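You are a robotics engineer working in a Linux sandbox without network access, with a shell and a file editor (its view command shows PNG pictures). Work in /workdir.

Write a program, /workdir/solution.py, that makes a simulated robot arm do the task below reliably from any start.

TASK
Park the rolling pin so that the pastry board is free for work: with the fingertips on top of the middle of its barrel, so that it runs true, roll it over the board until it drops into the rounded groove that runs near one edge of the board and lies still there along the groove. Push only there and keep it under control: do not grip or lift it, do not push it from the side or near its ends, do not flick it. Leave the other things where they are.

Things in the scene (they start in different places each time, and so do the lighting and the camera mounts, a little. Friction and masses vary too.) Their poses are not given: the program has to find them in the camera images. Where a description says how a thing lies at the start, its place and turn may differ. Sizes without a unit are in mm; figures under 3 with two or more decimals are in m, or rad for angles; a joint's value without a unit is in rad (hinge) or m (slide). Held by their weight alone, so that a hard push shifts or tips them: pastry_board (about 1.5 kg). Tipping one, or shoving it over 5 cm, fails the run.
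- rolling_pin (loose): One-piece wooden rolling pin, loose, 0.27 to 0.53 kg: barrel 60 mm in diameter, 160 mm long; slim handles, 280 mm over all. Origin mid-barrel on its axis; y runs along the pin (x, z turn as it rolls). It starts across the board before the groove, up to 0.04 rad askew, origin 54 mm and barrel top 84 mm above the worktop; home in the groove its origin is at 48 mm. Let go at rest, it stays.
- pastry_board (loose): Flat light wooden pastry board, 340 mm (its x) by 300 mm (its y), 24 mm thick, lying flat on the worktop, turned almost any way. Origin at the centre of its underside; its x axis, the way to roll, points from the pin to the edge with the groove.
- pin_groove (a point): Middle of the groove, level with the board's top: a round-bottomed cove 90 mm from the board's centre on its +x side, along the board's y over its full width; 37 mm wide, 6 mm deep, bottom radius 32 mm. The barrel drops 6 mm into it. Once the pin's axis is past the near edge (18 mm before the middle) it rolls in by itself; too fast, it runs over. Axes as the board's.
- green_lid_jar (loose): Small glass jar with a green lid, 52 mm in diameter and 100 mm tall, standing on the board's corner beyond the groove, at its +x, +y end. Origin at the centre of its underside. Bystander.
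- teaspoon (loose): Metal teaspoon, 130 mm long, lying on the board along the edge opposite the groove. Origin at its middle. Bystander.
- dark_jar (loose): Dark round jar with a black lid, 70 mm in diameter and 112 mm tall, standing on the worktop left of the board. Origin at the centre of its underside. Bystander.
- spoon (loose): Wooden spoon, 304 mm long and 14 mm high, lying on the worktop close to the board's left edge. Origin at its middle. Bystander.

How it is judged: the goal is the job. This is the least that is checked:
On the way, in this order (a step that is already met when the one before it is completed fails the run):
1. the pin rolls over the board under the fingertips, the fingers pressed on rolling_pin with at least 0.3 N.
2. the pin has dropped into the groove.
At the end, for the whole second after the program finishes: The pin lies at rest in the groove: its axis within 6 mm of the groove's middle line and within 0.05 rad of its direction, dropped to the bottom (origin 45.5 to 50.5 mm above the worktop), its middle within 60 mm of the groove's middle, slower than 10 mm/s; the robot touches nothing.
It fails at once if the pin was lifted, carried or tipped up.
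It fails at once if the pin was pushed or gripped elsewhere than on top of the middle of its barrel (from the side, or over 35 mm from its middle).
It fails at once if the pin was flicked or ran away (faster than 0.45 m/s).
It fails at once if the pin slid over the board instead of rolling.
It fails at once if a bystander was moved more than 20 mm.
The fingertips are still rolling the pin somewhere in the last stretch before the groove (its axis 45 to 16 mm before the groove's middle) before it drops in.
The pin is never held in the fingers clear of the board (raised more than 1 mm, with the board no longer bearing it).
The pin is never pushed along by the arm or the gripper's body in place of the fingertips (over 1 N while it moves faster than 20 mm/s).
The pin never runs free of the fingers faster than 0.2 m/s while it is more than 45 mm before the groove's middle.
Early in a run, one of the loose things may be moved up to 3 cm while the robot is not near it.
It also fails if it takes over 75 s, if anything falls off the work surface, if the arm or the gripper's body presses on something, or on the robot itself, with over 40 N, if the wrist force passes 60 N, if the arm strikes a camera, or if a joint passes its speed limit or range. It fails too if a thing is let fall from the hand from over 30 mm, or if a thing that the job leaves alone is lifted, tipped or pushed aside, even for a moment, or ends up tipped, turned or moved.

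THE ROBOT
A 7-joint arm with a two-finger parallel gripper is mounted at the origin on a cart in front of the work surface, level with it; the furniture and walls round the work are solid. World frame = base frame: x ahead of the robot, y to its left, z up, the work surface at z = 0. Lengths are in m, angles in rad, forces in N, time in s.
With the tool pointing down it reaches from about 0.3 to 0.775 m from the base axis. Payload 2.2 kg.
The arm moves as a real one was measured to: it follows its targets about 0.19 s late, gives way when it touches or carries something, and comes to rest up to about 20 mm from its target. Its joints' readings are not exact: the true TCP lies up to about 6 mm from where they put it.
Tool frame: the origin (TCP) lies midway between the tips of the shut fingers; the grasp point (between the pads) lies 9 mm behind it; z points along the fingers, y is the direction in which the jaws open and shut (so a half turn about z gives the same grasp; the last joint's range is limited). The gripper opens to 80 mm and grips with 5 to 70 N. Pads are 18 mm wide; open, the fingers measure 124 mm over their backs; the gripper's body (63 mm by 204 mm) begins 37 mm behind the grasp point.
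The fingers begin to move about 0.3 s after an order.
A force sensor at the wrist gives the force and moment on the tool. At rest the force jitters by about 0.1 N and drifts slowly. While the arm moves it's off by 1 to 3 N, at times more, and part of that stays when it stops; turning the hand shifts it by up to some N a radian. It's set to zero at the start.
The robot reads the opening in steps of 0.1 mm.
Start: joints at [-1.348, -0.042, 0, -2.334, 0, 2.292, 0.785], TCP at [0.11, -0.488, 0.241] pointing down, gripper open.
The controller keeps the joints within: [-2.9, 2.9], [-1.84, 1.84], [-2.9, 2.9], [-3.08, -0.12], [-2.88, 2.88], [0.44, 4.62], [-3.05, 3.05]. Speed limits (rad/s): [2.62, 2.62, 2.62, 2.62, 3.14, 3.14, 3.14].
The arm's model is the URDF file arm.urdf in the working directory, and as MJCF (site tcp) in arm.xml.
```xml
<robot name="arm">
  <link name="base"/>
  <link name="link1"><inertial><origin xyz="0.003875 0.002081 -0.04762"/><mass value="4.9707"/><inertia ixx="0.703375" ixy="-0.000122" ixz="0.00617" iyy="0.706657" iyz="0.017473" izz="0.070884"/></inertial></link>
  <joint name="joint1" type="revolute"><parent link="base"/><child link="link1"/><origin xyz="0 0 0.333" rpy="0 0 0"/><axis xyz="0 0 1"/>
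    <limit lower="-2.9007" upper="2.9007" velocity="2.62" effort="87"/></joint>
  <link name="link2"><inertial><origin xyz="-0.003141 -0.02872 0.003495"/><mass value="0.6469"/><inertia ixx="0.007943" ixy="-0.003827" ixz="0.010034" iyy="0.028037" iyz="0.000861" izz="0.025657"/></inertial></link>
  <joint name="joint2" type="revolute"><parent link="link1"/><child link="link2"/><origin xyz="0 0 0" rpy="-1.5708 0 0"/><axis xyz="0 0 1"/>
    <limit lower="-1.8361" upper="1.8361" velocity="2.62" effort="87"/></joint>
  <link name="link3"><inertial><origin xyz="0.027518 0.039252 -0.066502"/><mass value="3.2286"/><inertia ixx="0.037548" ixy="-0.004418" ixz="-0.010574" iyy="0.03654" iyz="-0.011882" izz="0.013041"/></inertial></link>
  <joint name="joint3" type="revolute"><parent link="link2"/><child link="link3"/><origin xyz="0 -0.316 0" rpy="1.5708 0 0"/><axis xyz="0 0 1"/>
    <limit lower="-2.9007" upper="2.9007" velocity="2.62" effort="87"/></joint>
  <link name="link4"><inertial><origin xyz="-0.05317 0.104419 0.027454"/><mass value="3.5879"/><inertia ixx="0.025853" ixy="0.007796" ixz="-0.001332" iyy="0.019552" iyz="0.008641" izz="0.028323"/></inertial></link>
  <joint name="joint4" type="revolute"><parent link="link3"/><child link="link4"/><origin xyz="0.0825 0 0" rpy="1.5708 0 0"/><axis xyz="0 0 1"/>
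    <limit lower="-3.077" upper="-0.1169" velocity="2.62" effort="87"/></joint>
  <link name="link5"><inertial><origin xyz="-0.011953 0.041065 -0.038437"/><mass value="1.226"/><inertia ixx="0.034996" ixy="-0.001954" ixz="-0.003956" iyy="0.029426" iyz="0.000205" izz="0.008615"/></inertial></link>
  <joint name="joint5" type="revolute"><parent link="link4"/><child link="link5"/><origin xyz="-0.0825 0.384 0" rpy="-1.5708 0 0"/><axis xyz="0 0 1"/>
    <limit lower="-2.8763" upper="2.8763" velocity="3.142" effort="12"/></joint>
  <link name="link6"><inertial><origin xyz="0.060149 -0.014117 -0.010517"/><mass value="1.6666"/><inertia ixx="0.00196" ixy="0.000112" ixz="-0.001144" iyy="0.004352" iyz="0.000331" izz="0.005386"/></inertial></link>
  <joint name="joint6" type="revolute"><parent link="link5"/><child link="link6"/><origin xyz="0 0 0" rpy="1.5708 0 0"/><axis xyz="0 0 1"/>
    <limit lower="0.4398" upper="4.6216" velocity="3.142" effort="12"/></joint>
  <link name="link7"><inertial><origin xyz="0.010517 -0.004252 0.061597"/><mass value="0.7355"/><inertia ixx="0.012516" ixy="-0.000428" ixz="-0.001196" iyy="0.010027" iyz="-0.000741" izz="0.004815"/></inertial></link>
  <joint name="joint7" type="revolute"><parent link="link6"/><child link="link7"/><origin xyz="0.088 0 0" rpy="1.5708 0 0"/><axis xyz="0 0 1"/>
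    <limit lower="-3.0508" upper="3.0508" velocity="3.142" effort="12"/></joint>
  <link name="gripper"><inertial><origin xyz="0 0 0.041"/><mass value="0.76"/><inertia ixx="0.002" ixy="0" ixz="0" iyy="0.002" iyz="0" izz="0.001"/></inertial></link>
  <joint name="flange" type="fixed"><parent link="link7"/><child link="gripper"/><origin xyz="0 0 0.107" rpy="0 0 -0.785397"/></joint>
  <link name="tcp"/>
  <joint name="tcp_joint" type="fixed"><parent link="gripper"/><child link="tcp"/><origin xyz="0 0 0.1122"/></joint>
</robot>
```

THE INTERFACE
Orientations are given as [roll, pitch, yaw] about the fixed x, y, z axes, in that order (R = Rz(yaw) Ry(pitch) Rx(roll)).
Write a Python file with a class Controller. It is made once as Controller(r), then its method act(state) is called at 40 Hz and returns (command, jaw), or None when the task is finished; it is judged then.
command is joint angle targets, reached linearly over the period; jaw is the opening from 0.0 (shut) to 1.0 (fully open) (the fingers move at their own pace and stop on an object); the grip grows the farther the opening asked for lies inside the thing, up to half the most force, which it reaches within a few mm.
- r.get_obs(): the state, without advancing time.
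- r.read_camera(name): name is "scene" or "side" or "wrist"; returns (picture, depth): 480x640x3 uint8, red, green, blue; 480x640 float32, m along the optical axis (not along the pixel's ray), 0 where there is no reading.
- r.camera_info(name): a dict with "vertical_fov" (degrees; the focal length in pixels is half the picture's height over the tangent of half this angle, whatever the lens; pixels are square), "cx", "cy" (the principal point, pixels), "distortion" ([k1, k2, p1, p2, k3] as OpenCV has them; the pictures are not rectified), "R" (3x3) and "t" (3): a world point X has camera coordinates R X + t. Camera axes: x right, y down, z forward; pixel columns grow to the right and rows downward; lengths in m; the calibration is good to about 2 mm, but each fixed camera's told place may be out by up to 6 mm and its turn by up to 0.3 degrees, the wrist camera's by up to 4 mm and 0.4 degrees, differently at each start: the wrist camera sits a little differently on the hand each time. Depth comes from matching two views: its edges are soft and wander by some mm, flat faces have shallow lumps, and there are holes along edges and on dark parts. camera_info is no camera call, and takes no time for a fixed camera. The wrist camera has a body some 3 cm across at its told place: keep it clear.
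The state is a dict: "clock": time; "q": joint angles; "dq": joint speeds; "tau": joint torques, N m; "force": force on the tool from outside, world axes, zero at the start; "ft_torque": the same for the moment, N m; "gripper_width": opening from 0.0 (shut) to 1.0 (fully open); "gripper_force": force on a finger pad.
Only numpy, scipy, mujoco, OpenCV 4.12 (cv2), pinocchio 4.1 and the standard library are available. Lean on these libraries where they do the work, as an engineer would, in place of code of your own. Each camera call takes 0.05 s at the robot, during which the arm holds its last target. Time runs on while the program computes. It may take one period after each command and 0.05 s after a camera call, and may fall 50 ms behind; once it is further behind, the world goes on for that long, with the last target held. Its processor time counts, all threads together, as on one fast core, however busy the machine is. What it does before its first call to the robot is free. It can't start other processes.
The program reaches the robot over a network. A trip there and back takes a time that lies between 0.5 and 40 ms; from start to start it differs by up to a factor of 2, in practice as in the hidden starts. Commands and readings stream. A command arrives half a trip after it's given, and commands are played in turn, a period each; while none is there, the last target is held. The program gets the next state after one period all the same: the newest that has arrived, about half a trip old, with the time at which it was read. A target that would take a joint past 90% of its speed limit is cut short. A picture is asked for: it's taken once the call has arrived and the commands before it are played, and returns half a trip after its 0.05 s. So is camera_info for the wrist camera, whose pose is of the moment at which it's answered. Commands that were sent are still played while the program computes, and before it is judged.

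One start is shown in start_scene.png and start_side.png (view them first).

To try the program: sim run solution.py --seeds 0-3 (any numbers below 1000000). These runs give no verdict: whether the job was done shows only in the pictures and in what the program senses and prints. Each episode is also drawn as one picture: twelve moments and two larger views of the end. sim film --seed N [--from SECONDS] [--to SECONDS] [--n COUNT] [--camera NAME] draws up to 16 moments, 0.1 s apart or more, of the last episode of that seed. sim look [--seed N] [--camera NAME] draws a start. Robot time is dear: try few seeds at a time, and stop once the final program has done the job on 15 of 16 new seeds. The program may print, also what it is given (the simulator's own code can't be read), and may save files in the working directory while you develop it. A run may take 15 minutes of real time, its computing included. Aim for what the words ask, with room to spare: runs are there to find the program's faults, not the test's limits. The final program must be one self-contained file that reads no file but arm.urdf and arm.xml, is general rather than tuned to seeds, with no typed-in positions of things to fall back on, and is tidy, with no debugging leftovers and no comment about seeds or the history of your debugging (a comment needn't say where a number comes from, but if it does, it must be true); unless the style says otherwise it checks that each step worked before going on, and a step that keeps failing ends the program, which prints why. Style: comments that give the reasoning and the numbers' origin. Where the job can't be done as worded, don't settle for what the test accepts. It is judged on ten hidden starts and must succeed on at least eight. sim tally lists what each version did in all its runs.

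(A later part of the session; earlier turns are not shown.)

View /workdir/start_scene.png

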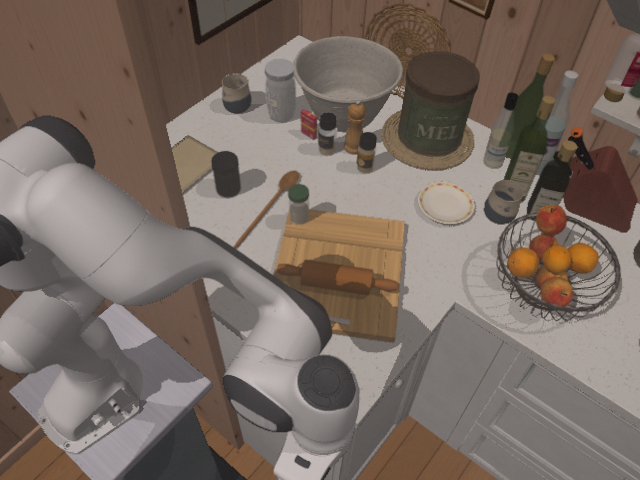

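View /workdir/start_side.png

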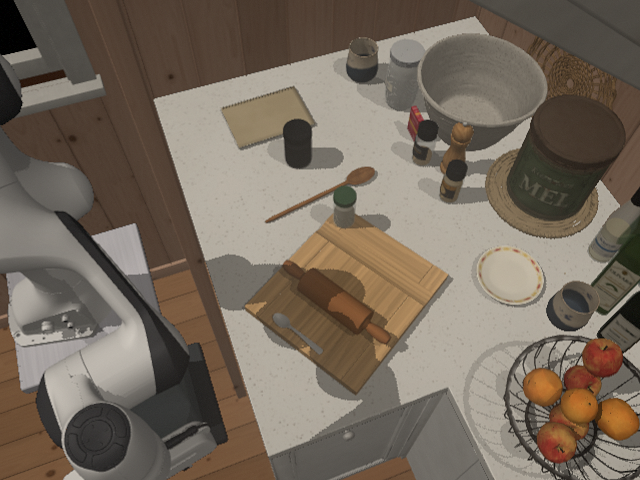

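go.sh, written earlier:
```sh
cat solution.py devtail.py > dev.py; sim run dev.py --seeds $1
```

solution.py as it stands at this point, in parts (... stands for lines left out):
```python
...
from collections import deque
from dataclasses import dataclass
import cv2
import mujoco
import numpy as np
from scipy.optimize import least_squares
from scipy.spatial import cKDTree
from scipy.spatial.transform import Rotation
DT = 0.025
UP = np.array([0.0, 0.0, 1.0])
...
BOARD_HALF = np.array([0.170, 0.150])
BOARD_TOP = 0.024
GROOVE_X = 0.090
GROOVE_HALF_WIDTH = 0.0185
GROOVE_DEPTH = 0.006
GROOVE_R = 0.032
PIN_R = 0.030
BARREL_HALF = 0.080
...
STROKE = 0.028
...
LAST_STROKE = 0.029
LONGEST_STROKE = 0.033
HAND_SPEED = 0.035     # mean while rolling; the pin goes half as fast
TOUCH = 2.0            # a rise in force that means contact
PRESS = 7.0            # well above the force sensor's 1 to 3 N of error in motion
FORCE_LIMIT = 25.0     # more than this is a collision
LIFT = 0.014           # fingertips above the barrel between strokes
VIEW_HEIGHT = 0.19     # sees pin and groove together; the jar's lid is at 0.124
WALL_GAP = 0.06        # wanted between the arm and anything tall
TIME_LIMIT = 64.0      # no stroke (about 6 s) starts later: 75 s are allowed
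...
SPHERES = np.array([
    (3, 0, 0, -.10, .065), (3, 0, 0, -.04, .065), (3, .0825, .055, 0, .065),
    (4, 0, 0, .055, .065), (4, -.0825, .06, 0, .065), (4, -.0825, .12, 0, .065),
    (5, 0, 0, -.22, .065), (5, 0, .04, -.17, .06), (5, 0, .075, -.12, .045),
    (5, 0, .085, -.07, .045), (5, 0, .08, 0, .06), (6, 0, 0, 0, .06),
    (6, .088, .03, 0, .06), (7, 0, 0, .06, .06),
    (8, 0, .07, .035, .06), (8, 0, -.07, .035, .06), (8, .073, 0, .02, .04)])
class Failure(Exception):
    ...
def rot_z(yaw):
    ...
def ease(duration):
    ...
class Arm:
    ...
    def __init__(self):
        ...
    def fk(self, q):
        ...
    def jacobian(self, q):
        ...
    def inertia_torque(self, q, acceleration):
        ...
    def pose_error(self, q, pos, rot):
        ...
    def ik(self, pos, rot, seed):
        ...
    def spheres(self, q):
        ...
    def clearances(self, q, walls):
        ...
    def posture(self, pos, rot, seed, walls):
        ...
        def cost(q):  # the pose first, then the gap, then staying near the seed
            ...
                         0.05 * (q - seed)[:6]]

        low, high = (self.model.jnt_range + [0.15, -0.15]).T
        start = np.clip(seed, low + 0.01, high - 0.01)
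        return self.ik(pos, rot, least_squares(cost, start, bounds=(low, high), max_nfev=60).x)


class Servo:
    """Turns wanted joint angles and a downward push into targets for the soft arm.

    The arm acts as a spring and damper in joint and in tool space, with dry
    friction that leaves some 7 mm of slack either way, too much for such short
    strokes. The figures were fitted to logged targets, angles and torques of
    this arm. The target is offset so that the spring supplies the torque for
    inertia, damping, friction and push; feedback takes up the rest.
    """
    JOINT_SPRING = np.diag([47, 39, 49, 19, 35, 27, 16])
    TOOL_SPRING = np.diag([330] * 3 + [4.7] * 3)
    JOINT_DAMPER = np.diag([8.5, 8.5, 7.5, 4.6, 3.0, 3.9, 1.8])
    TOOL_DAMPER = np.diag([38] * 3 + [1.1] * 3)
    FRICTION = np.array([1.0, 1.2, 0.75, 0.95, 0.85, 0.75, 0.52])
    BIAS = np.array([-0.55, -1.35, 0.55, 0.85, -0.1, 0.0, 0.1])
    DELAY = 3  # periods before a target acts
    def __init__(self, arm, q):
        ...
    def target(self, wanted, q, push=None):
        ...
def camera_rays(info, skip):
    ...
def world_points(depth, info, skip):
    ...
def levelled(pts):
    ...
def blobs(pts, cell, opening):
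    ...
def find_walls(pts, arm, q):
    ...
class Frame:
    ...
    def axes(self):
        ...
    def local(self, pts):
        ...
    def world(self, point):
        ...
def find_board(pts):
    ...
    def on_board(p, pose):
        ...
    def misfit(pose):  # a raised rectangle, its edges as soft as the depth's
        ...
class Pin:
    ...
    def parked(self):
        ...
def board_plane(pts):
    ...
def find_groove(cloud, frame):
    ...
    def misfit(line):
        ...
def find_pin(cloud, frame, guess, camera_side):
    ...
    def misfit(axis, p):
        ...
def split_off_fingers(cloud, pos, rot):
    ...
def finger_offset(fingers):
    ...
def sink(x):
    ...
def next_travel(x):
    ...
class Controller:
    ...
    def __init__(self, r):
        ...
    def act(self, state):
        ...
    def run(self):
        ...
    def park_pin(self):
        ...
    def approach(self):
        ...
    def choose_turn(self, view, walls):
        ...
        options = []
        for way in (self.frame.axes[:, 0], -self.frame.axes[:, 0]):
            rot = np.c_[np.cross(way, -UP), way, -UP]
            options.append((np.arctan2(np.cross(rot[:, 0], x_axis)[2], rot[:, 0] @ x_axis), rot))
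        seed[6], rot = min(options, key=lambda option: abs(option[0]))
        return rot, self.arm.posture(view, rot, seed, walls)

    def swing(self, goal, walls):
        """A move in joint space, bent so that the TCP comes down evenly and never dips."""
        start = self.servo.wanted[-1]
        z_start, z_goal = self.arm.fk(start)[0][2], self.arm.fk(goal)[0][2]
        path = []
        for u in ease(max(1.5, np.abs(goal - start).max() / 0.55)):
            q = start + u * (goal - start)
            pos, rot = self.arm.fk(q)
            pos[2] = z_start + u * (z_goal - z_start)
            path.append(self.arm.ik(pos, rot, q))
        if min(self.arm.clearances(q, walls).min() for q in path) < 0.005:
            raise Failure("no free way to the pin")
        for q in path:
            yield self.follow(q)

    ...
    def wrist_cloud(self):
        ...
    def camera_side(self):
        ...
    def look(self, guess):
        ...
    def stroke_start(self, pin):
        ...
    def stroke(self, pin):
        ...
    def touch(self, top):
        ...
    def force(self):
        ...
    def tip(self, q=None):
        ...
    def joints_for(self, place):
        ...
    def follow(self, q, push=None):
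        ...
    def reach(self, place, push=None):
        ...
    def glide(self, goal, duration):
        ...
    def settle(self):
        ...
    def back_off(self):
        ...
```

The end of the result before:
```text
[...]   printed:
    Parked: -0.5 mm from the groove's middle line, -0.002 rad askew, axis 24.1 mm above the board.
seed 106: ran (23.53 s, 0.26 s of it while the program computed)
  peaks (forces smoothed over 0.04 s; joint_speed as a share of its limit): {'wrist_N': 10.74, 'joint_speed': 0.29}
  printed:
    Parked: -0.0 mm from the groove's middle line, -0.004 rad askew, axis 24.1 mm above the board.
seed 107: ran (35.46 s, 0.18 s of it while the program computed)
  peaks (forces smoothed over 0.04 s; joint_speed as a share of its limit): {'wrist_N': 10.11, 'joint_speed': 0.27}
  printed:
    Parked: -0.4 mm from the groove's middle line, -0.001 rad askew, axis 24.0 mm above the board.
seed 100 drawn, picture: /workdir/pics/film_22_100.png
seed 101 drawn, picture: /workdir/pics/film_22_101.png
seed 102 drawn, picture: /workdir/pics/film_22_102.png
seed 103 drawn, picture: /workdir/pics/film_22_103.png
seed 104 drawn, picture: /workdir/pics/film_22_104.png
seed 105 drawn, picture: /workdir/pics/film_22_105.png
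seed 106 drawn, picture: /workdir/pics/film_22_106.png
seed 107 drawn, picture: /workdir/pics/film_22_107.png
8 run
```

```bash
cd /workdir; sh go.sh 100-100 | head -8|cut -c1-150; python - <<'E'
import pickle,glob,numpy as np
np.set_printoptions(precision=2,suppress=True,linewidth=200)
log,_=pickle.load(open(sorted(glob.glob('d/r_*'))[-1],'rb'))
v=np.array([abs(l['st']['dq']).max() for l in log]);i=v.argmax()
for l in log[max(i-30,0):i+20:2]:print('%.2f'%l['st']['clock'],l['want'],l['cmd']-l['want'],l['st']['dq'],l['tip'])
E
```

```text
seed 100: ran (25.27 s, 0.37 s of it while the program computed)
  peaks (forces smoothed over 0.04 s; joint_speed as a share of its limit): {'wrist_N': 10.93, 'joint_speed': 0.77}
  printed:
    survey error: groove [ 3. -0. -3.] -0.005 pin [-2.  1. -4.] camside -1.0
    t5.9 exp [-72.6   5.9  30.3] pin [-72.4   6.5  30.3] skew 0.035 h 29.9 fr [ 465.  -111.4   26.7] 2.022 fy 0.4
        stroke d0 [-10.9   0.9  28.7] dend 10.5 yrange [0.8 1.4] Fz [ 2.6  6.7 10.3] Fxy [0.7 2.4] vmax 55
    t11.4 exp [-51.    7.1  30.3] pin [-50.8   6.9  30.1] skew 0.037 h 29.9 fr [ 465.  -111.4   26.7] 2.022 fy 0.4
        stroke d0 [-10.4   1.   28.8] dend 10.9 yrange [0.9 1.7] Fz [ 2.7  6.7 10.9] Fxy [0.6 2.7] vmax 55
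1.52 [-1.6   0.03  0.71 -2.27 -0.17  1.89  0.58] [-0.12  0.    0.2  -0.01 -0.01 -0.05 -0.1 ] [-0.55  0.04  1.17 -0.05 -0.05 -0.27 -0.4 ] [-0.14  0.32  0.2 ]
1.57 [-1.63  0.03  0.77 -2.27 -0.17  1.88  0.56] [-0.13  0.    0.21 -0.01  0.01 -0.04 -0.1 ] [-0.42  0.03  1.05 -0.07 -0.03 -0.23 -0.42] [-0.13  0.31  0.2 ]
1.62 [-1.66  0.03  0.83 -2.28 -0.17  1.88  0.54] [-0.15  0.01  0.23 -0.01  0.01 -0.04 -0.1 ] [-0.46  0.03  1.09 -0.08  0.   -0.19 -0.42] [-0.12  0.29  0.2 ]
1.67 [-1.69  0.03  0.9  -2.28 -0.17  1.87  0.52] [-0.17  0.01  0.25 -0.01  0.01 -0.03 -0.1 ] [-0.53  0.03  1.16 -0.09 -0.   -0.14 -0.4 ] [-0.12  0.28  0.2 ]
1.72 [-1.73  0.04  0.97 -2.28 -0.17  1.87  0.5 ] [-0.2   0.02  0.27 -0.    0.01 -0.02 -0.1 ] [-0.64  0.04  1.26 -0.08  0.03 -0.1  -0.41] [-0.11  0.27  0.19]
1.77 [-1.78  0.04  1.05 -2.29 -0.17  1.87  0.48] [-0.22  0.03  0.29 -0.01  0.    0.   -0.09] [-0.78  0.05  1.4  -0.08  0.05 -0.05 -0.42] [-0.11  0.26  0.19]
1.82 [-1.83  0.05  1.14 -2.29 -0.17  1.87  0.46] [-0.24  0.06  0.31 -0.01 -0.03  0.02 -0.08] [-0.93  0.07  1.55 -0.08  0.05 -0.   -0.43] [-0.1   0.24  0.19]
1.87 [-1.89  0.07  1.23 -2.29 -0.18  1.87  0.45] [-0.26  0.11  0.33 -0.   -0.04  0.02 -0.07] [-1.08  0.1   1.71 -0.06  0.01 -0.   -0.41] [-0.09  0.23  0.19]
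1.92 [-1.95  0.09  1.32 -2.29 -0.19  1.88  0.45] [-0.29  0.24  0.33  0.01 -0.08  0.02  0.01] [-1.21  0.15  1.85 -0.06  0.    0.04 -0.4 ] [-0.09  0.22  0.19]
1.97 [-2.01  0.15  1.42 -2.3  -0.24  1.88  0.47] [-0.24  0.5   0.25  0.06 -0.17 -0.04  0.09] [-1.32  0.24  1.96 -0.07 -0.07  0.11 -0.32] [-0.08  0.21  0.19]
2.02 [-2.03  0.23  1.47 -2.29 -0.3   1.87  0.51] [-0.05  0.44  0.13  0.05 -0.21 -0.07  0.13] [-1.39  0.43  2.   -0.06 -0.22  0.14 -0.14] [-0.08  0.19  0.19]
2.07 [-2.02  0.31  1.5  -2.29 -0.37  1.86  0.55] [ 0.06  0.33  0.07  0.05 -0.22 -0.07  0.14] [-1.21  0.69  1.7  -0.02 -0.39  0.1   0.  ] [-0.07  0.18  0.19]
2.12 [-2.    0.38  1.52 -2.29 -0.43  1.86  0.58] [ 0.1   0.33  0.03  0.04 -0.23 -0.07  0.15] [-0.79  0.89  1.12  0.05 -0.74 -0.02  0.29] [-0.07  0.17  0.19]
2.17 [-1.98  0.45  1.53 -2.29 -0.49  1.85  0.61] [ 0.14  0.32  0.01  0.04 -0.23 -0.07  0.15] [-0.1   1.07  0.45  0.13 -1.33 -0.04  0.6 ] [-0.07  0.17  0.19]
2.22 [-1.96  0.51  1.54 -2.28 -0.54  1.85  0.63] [ 0.15  0.31 -0.    0.04 -0.22 -0.07  0.14] [ 0.5   1.25  0.07  0.19 -1.75 -0.23  0.86] [-0.08  0.16  0.19]
2.27 [-1.93  0.56  1.55 -2.28 -0.58  1.85  0.65] [ 0.14  0.29  0.    0.03 -0.18 -0.05  0.12] [ 1.    1.4  -0.09  0.17 -2.03 -0.31  1.11] [-0.08  0.16  0.2 ]
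2.32 [-1.91  0.6   1.56 -2.28 -0.62  1.85  0.66] [ 0.11  0.25  0.01  0.01 -0.14 -0.    0.09] [ 1.28  1.46 -0.14  0.09 -1.73 -0.21  1.12] [-0.08  0.14  0.19]
2.37 [-1.89  0.64  1.56 -2.28 -0.66  1.85  0.67] [ 0.07  0.22  0.01  0.   -0.12  0.01  0.07] [ 1.25  1.43 -0.08 -0.01 -1.17 -0.05  0.91] [-0.07  0.12  0.19]
2.42 [-1.88  0.69  1.56 -2.28 -0.7   1.86  0.69] [ 0.05  0.23  0.02  0.01 -0.12  0.    0.06] [ 1.06  1.36 -0.01 -0.01 -0.69  0.01  0.62] [-0.06  0.1   0.18]
2.47 [-1.86  0.72  1.57 -2.27 -0.75  1.86  0.7 ] [ 0.02  0.2   0.02  0.01 -0.12  0.01  0.04] [ 0.78  1.27  0.   -0.03 -0.45  0.15  0.33] [-0.04  0.08  0.18]
2.52 [-1.84  0.76  1.57 -2.27 -0.79  1.86  0.71] [ 0.01  0.17  0.02  0.01 -0.13  0.01  0.04] [ 0.47  1.17 -0.   -0.01 -0.5   0.12  0.21] [-0.03  0.06  0.18]
2.57 [-1.83  0.79  1.58 -2.27 -0.82  1.87  0.72] [-0.    0.15  0.03  0.   -0.13  0.01  0.04] [ 0.17  1.05  0.02  0.   -0.77  0.11  0.11] [-0.03  0.05  0.17]
2.62 [-1.82  0.82  1.58 -2.27 -0.86  1.87  0.73] [-0.01  0.13  0.03 -0.01 -0.13  0.02  0.04] [-0.03  0.91  0.03  0.01 -0.9   0.1   0.05] [-0.03  0.05  0.17]
2.67 [-1.81  0.85  1.58 -2.28 -0.89  1.88  0.74] [-0.    0.11  0.03 -0.01 -0.12  0.02  0.05] [-0.09  0.79  0.02  0.03 -0.92  0.11  0.02] [-0.03  0.04  0.17]
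2.72 [-1.8   0.87  1.58 -2.28 -0.93  1.89  0.74] [ 0.    0.1   0.03 -0.02 -0.11  0.02  0.05] [-0.1   0.68  0.04  0.01 -0.84  0.13  0.02] [-0.04  0.04  0.17]
```

```bash
cd /workdir; python - <<'E'
s=open('solution.py').read()
a=s.index('    def swing(');b=s.index('    # Looking')
s=s[:a]+'''    def swing(self, goal, walls):
        for q in self.arm.arch(self.servo.wanted[-1], goal, walls):
            yield self.follow(q)

'''+s[b:]
k='''

class Servo:'''
s=s.replace(k,'''
    def arch(self, start, goal, walls):
        """A path in joint space, arched just enough that the TCP stays above its lower end.

        A straight one dips when the elbow swings out, and one by ik would whip
        the first and third joints where the upper arm passes the vertical.
        """
        u = ease(max(1.5, np.abs(goal - start).max() / 0.55))[:, None]
        floor = min(self.fk(start)[0][2], self.fk(goal)[0][2]) - 0.003
        rise = self.jacobian((start + goal) / 2)[2]
        for height in np.arange(0.0, 0.25, 0.02):
            path = start + u * (goal - start) + 4 * u * (1 - u) * height * rise / (rise @ rise)
            if all(self.fk(q)[0][2] > floor and self.clearances(q, walls).min() > 0.005 for q in path):
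                return path
        raise Failure("no free way to the pin")
'''+k)
open('solution.py','w').write(s)
E
cat > off3.py <<'E'
from solution import *
import pickle,glob
np.set_printoptions(precision=3,suppress=True,linewidth=200)
arm=Arm();o=pickle.load(open(sorted(glob.glob('d/start*'))[0],'rb'));cl=np.vstack([levelled(world_points(*o[c][1:],2)) for c in('side','scene')]);w=find_walls(cl,arm,o['st']['q'])
rng=np.random.default_rng(0);res=[]
for k in range(500):
  c=Controller(None);yaw=rng.uniform(-np.pi,np.pi);ctr=np.array([.515,-.23,.024])+rng.uniform(-1,1,3)*[.035,.05,0]
  try:
    c.frame=Frame(ctr+.09*rot_z(yaw)[:,0],yaw);pin=np.array([-rng.uniform(.065,.18),rng.uniform(-.03,.03),.03])
    view=np.r_[(c.frame.world(pin)+c.frame.origin)[:2]/2,VIEW_HEIGHT];c.rot,qv=c.choose_turn(view,w)
    ends=[pin+[-.014,0,.03],np.array([.014,pin[1],.06])];ps=[arm.posture(c.frame.world(e),c.rot,qv,w) for e in ends];c.track=(ends[0][0],ends[1][0],*ps)
    q0=o['st']['q'];q1=c.joints_for(ends[0]+.021*UP);U=np.linspace(0,1,30)
    A=arm.arch(q0,qv,w);B=arm.arch(qv,q1,w);C=np.array([c.joints_for(ends[0]+u*(ends[1]-ends[0])) for u in U]);D=np.array([c.joints_for(np.array([0,pin[1],.068+.05*u])) for u in ease(1)])
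    res.append([min(arm.clearances(q,w).min() for q in X) for X in(A,B,C,D)]+[abs(np.diff(X,axis=0)).max()/DT for X in(A,B,D)]+[abs(np.diff(C,axis=0)).max()*29/np.linalg.norm(ends[1]-ends[0])*.06,max(np.arccos(-arm.fk(q)[1][2,2]) for q in A),max(arm.fk(q)[0][2] for q in A),max(arm.spheres(q)[:,2].max() for q in A),(arm.model.jnt_range[:,1]-np.vstack([A,B,C,D])).min(),(np.vstack([A,B,C,D])-arm.model.jnt_range[:,0]).min()])
  except Failure as e: print(e,ctr,yaw,pin)
print('clear A B C D, speed A B D C, tilt, zmax, top, limits');print(np.percentile(res,[0,2,50,98,100],axis=0))
E
OPENBLAS_NUM_THREADS=1 python off3.py
```

```text
clear A B C D, speed A B D C, tilt, zmax, top, limits
[[0.037 0.018 0.007 0.011 0.708 0.142 0.107 0.115 0.046 0.239 0.674 0.402 0.514]
 [0.053 0.037 0.02  0.03  0.782 0.176 0.111 0.125 0.064 0.239 0.674 0.461 0.593]
 [0.058 0.058 0.06  0.061 0.822 0.293 0.162 0.199 0.109 0.24  0.674 1.013 0.743]
 [0.06  0.06  0.078 0.105 0.856 0.711 0.298 0.301 0.32  0.315 0.69  1.263 0.743]
 [0.06  0.06  0.091 0.13  0.93  0.82  0.349 0.337 0.407 0.336 0.695 1.325 0.743]]
/workdir/off3.py:14: RuntimeWarning: invalid value encountered in arccos
  res.append([min(arm.clearances(q,w).min() for q in X) for X in(A,B,C,D)]+[abs(np.diff(X,axis=0)).max()/DT for X in(A,B,D)]+[abs(np.diff(C,axis=0)).max()*29/np.linalg.norm(ends[1]-ends[0])*.06,max(np.arccos(-arm.fk(q)[1][2,2]) for q in A),max(arm.fk(q)[0][2] for q in A),max(arm.spheres(q)[:,2].max() for q in A),(arm.model.jnt_range[:,1]-np.vstack([A,B,C,D])).min(),(np.vstack([A,B,C,D])-arm.model.jnt_range[:,0]).min()])
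```

```bash
cd /workdir; sim run solution.py --seeds 100-100; sim run solution.py --seeds 200-207 | grep -v printed
```

```text
seed 100: ran (24.85 s, 0.25 s of it while the program computed)
  peaks (forces smoothed over 0.04 s; joint_speed as a share of its limit): {'wrist_N': 10.44, 'joint_speed': 0.34}
  printed:
    Parked: 0.5 mm from the groove's middle line, -0.000 rad askew, axis 23.8 mm above the board.
seed 100 drawn, picture: /workdir/pics/film_24_100.png
1 run
seed 200: ran (30.54 s, 0.38 s of it while the program computed)
  peaks (forces smoothed over 0.04 s; joint_speed as a share of its limit): {'wrist_N': 11.65, 'joint_speed': 0.32}
    Parked: -0.0 mm from the groove's middle line, -0.001 rad askew, axis 23.9 mm above the board.
seed 201: ran (28.89 s, 0.17 s of it while the program computed)
  peaks (forces smoothed over 0.04 s; joint_speed as a share of its limit): {'wrist_N': 11.75, 'joint_speed': 0.32}
    Parked: -0.0 mm from the groove's middle line, -0.002 rad askew, axis 23.9 mm above the board.
seed 202: ran (36.17 s, 0.3 s of it while the program computed)
  peaks (forces smoothed over 0.04 s; joint_speed as a share of its limit): {'wrist_N': 10.16, 'joint_speed': 0.32}
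    Parked: -0.7 mm from the groove's middle line, -0.004 rad askew, axis 24.2 mm above the board.
seed 203: ran (35.88 s, 0.31 s of it while the program computed)
  peaks (forces smoothed over 0.04 s; joint_speed as a share of its limit): {'wrist_N': 13.52, 'joint_speed': 0.26}
    Parked: -0.1 mm from the groove's middle line, 0.000 rad askew, axis 23.8 mm above the board.
seed 204: ran (42.14 s, 0.23 s of it while the program computed)
  peaks (forces smoothed over 0.04 s; joint_speed as a share of its limit): {'wrist_N': 10.57, 'joint_speed': 0.31}
    Parked: -0.1 mm from the groove's middle line, -0.006 rad askew, axis 24.1 mm above the board.
seed 205: ran (36.24 s, 0.05 s of it while the program computed)
  peaks (forces smoothed over 0.04 s; joint_speed as a share of its limit): {'wrist_N': 9.54, 'joint_speed': 0.27}
    Parked: -0.5 mm from the groove's middle line, -0.001 rad askew, axis 24.1 mm above the board.
seed 206: ran (26.02 s, 0.44 s of it while the program computed)
  peaks (forces smoothed over 0.04 s; joint_speed as a share of its limit): {'wrist_N': 10.66, 'joint_speed': 0.26}
    Parked: -0.0 mm from the groove's middle line, -0.000 rad askew, axis 24.0 mm above the board.
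seed 207: ran (28.19 s, 0.24 s of it while the program computed)
  peaks (forces smoothed over 0.04 s; joint_speed as a share of its limit): {'wrist_N': 11.37, 'joint_speed': 0.3}
    Parked: -0.5 mm from the groove's middle line, -0.004 rad askew, axis 24.2 mm above the board.
seed 200 drawn, picture: /workdir/pics/film_32_200.png
seed 201 drawn, picture: /workdir/pics/film_32_201.png
seed 202 drawn, picture: /workdir/pics/film_32_202.png
seed 203 drawn, picture: /workdir/pics/film_32_203.png
seed 204 drawn, picture: /workdir/pics/film_32_204.png
seed 205 drawn, picture: /workdir/pics/film_32_205.png
seed 206 drawn, picture: /workdir/pics/film_32_206.png
seed 207 drawn, picture: /workdir/pics/film_32_207.png
8 run
```

```bash
cd /workdir; sim run solution.py --seeds 208-215 | grep -v -e printed -e drawn; python - <<'E'
import cv2,glob,numpy as np
T=[]
for s in range(200,216):
    im=cv2.imread(glob.glob('pics/film_*_%d.png'%s)[0])
    T.append(np.hstack([cv2.resize(im[40:200,90:260],(255,240)),cv2.resize(im[675:,:600],(320,240)),cv2.resize(im[780:1110,750:1100],(255,240))]))
cv2.imwrite('pics/m.png',np.vstack([np.hstack(T[i:i+2]) for i in range(0,16,2)]))
E
sim tally
```

View /workdir/pics/m.png

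```text
seed 208: ran (24.05 s, 0.19 s of it while the program computed)
  peaks (forces smoothed over 0.04 s; joint_speed as a share of its limit): {'wrist_N': 10.25, 'joint_speed': 0.32}
    Parked: 0.1 mm from the groove's middle line, 0.001 rad askew, axis 24.0 mm above the board.
seed 209: ran (42.19 s, 0.28 s of it while the program computed)
  peaks (forces smoothed over 0.04 s; joint_speed as a share of its limit): {'wrist_N': 10.83, 'joint_speed': 0.31}
    Parked: 0.2 mm from the groove's middle line, -0.002 rad askew, axis 24.1 mm above the board.
seed 210: ran (41.76 s, 0.21 s of it while the program computed)
  peaks (forces smoothed over 0.04 s; joint_speed as a share of its limit): {'wrist_N': 11.12, 'joint_speed': 0.31}
    Parked: -0.5 mm from the groove's middle line, -0.001 rad askew, axis 23.9 mm above the board.
seed 211: ran (35.6 s, 0.17 s of it while the program computed)
  peaks (forces smoothed over 0.04 s; joint_speed as a share of its limit): {'wrist_N': 10.44, 'joint_speed': 0.32}
    Parked: -0.7 mm from the groove's middle line, 0.001 rad askew, axis 24.1 mm above the board.
seed 212: ran (42.63 s, 0.12 s of it while the program computed)
  peaks (forces smoothed over 0.04 s; joint_speed as a share of its limit): {'wrist_N': 9.71, 'joint_speed': 0.27}
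    Parked: -1.0 mm from the groove's middle line, -0.001 rad askew, axis 23.9 mm above the board.
seed 213: ran (38.23 s, 0.22 s of it while the program computed)
  peaks (forces smoothed over 0.04 s; joint_speed as a share of its limit): {'wrist_N': 11.71, 'joint_speed': 0.26}
    Parked: 0.4 mm from the groove's middle line, 0.005 rad askew, axis 23.8 mm above the board.
seed 214: ran (36.06 s, 0.2 s of it while the program computed)
  peaks (forces smoothed over 0.04 s; joint_speed as a share of its limit): {'wrist_N': 10.02, 'joint_speed': 0.26}
    Parked: -0.2 mm from the groove's middle line, -0.003 rad askew, axis 24.0 mm above the board.
seed 215: ran (35.32 s, 0.18 s of it while the program computed)
  peaks (forces smoothed over 0.04 s; joint_speed as a share of its limit): {'wrist_N': 9.7, 'joint_speed': 0.26}
    Parked: -0.6 mm from the groove's middle line, -0.003 rad askew, axis 24.1 mm above the board.
8 run
version 1, dump.py: 2 runs, on seeds 0-1; peak wrist force 0 N, highest fall 0 mm, largest shift of a thing to be left alone 0 mm
version 2, e.py: 1 runs, on seeds 2; peak wrist force 14 N, highest fall 0 mm, largest shift of a thing to be left alone 0 mm
version 3, dev.py: 1 runs, on seeds 2; peak wrist force 11 N, highest fall 0 mm, largest shift of a thing to be left alone 0 mm
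version 4, dev.py: 4 runs, on seeds 3-6; peak wrist force 12 N, highest fall 0 mm, largest shift of a thing to be left alone 0 mm
version 5, dev.py: 6 runs, on seeds 10-15; peak wrist force 11 N, highest fall 0 mm, largest shift of a thing to be left alone 0 mm
version 6, solution.py: 8 runs, on seeds 100-107; peak wrist force 12 N, highest fall 0 mm, largest shift of a thing to be left alone 0 mm
version 7, dev.py: 1 runs, on seeds 100; peak wrist force 11 N, highest fall 0 mm, largest shift of a thing to be left alone 0 mm
version 8, solution.py as it stands: 17 runs, on seeds 100,200-215; peak wrist force 14 N, highest fall 0 mm, largest shift of a thing to be left alone 1 mm
```

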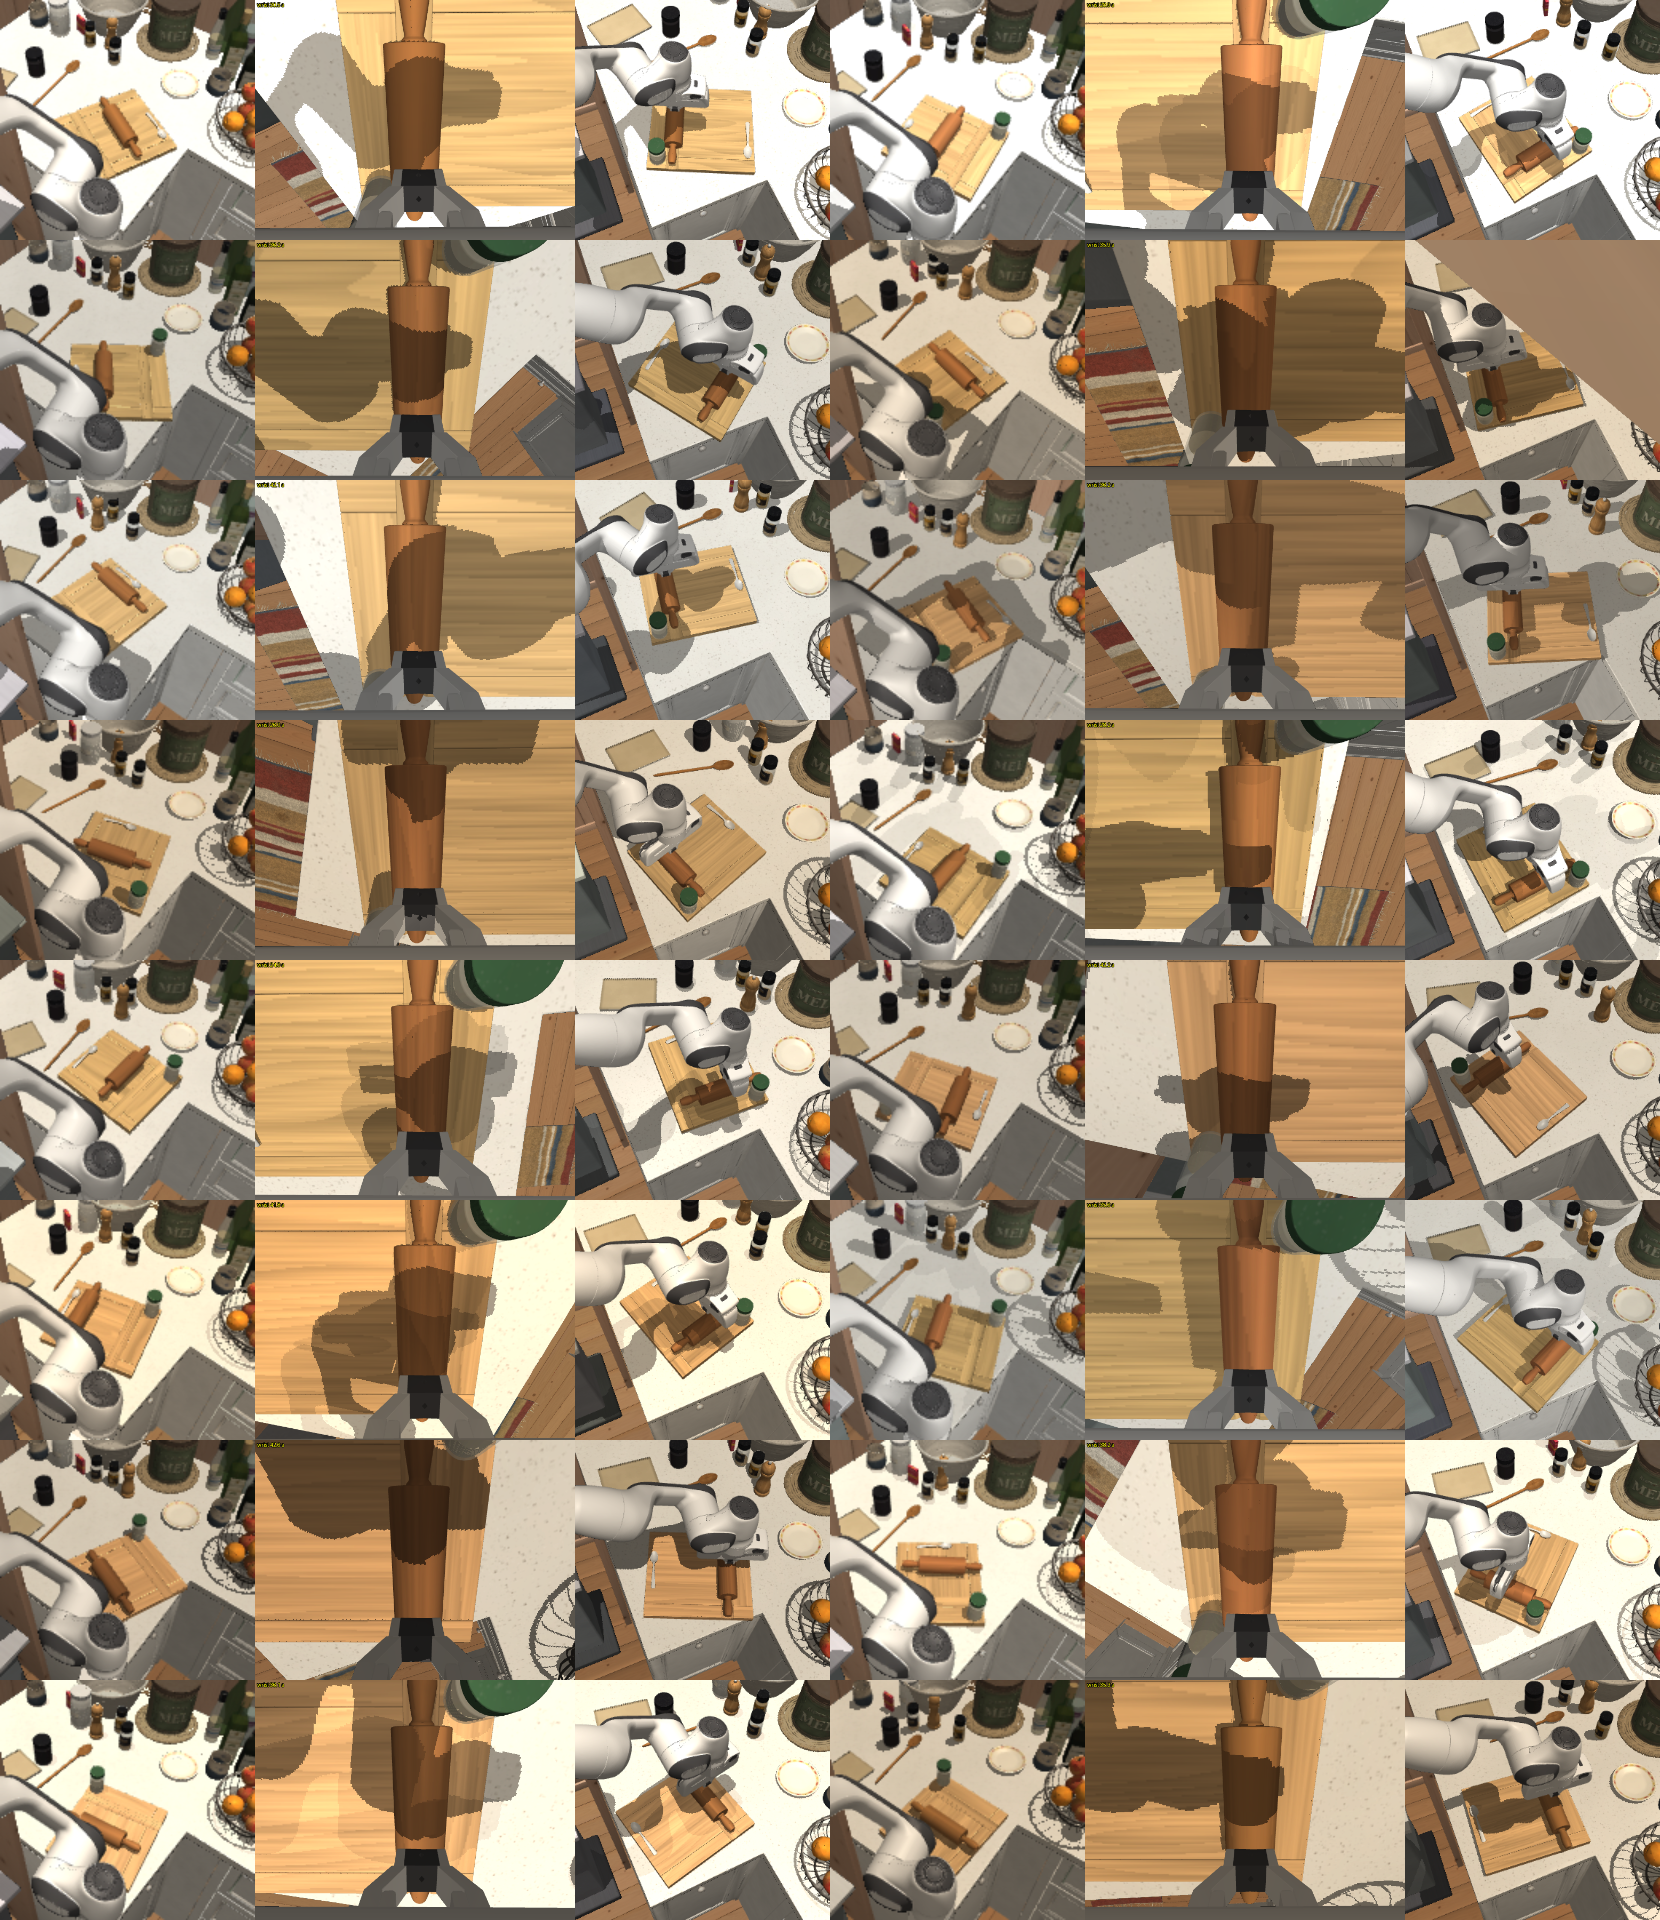

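```bash
cd /workdir; sim film --seed 211 --from 29.5 --to 35.5 --n 12 --camera wrist; python -m pyflakes solution.py 2>&1 | head -3; grep -n -i -E "seed|print|pickle" solution.py
```

```text
picture: /workdir/pics/part_1_211.png
113:    def ik(self, pos, rot, seed):
114:        """The joint angles nearest the seed that give this tool pose."""
115:        q = seed.copy()
133:    def posture(self, pos, rot, seed, walls):
135:        def cost(q):  # the pose first, then the gap, then staying near the seed
138:                         0.05 * (q - seed)[:6]]
141:        start = np.clip(seed, low + 0.01, high - 0.01)
446:            print("Stopped:", failure)
473:        print("Parked: %.1f mm from the groove's middle line, %.3f rad askew, axis %.1f mm above the board."
507:        seed = np.array([-1.1, 0.5, 0.7, -2.2, -0.5, 2.5, 0.0])  # elbow out to the right
508:        x_axis = self.arm.fk(seed)[1][:, 0]
513:        seed[6], rot = min(options, key=lambda option: abs(option[0]))
514:        return rot, self.arm.posture(view, rot, seed, walls)
605:        seed = q0 + (q1 - q0) * (place[0] - x0) / (x1 - x0)
606:        return self.arm.ik(self.frame.world(place) - self.finger_y * self.rot[:, 1], self.rot, seed)
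```

View /workdir/pics/part_1_211.png

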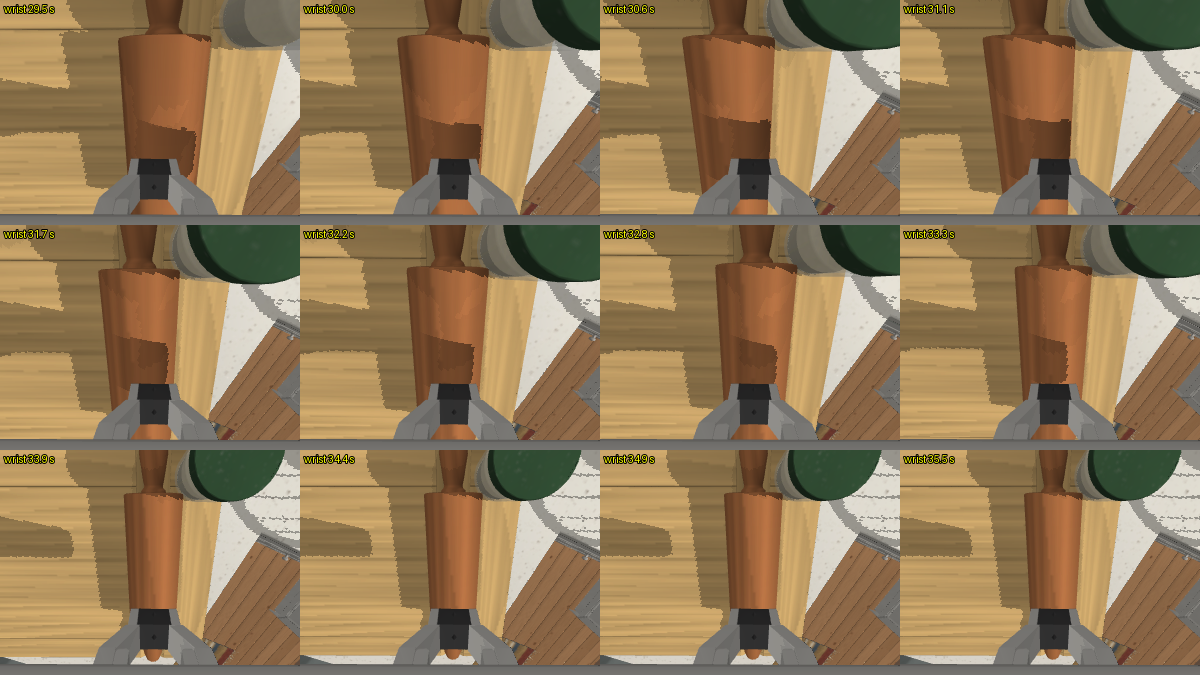

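```bash
cd /workdir; rm -rf a[1-7].py base.py e.py exp1.py dump.py dev.py devtail.py off*.py lg.py m.py go.sh d __pycache__; ls; sim tally | tail -1
```

```text
arm.urdf
arm.xml
pics
solution.py
start_scene.png
start_side.png
version 8, solution.py as it stands: 17 runs, on seeds 100,200-215; peak wrist force 14 N, highest fall 0 mm, largest shift of a thing to be left alone 1 mm
```

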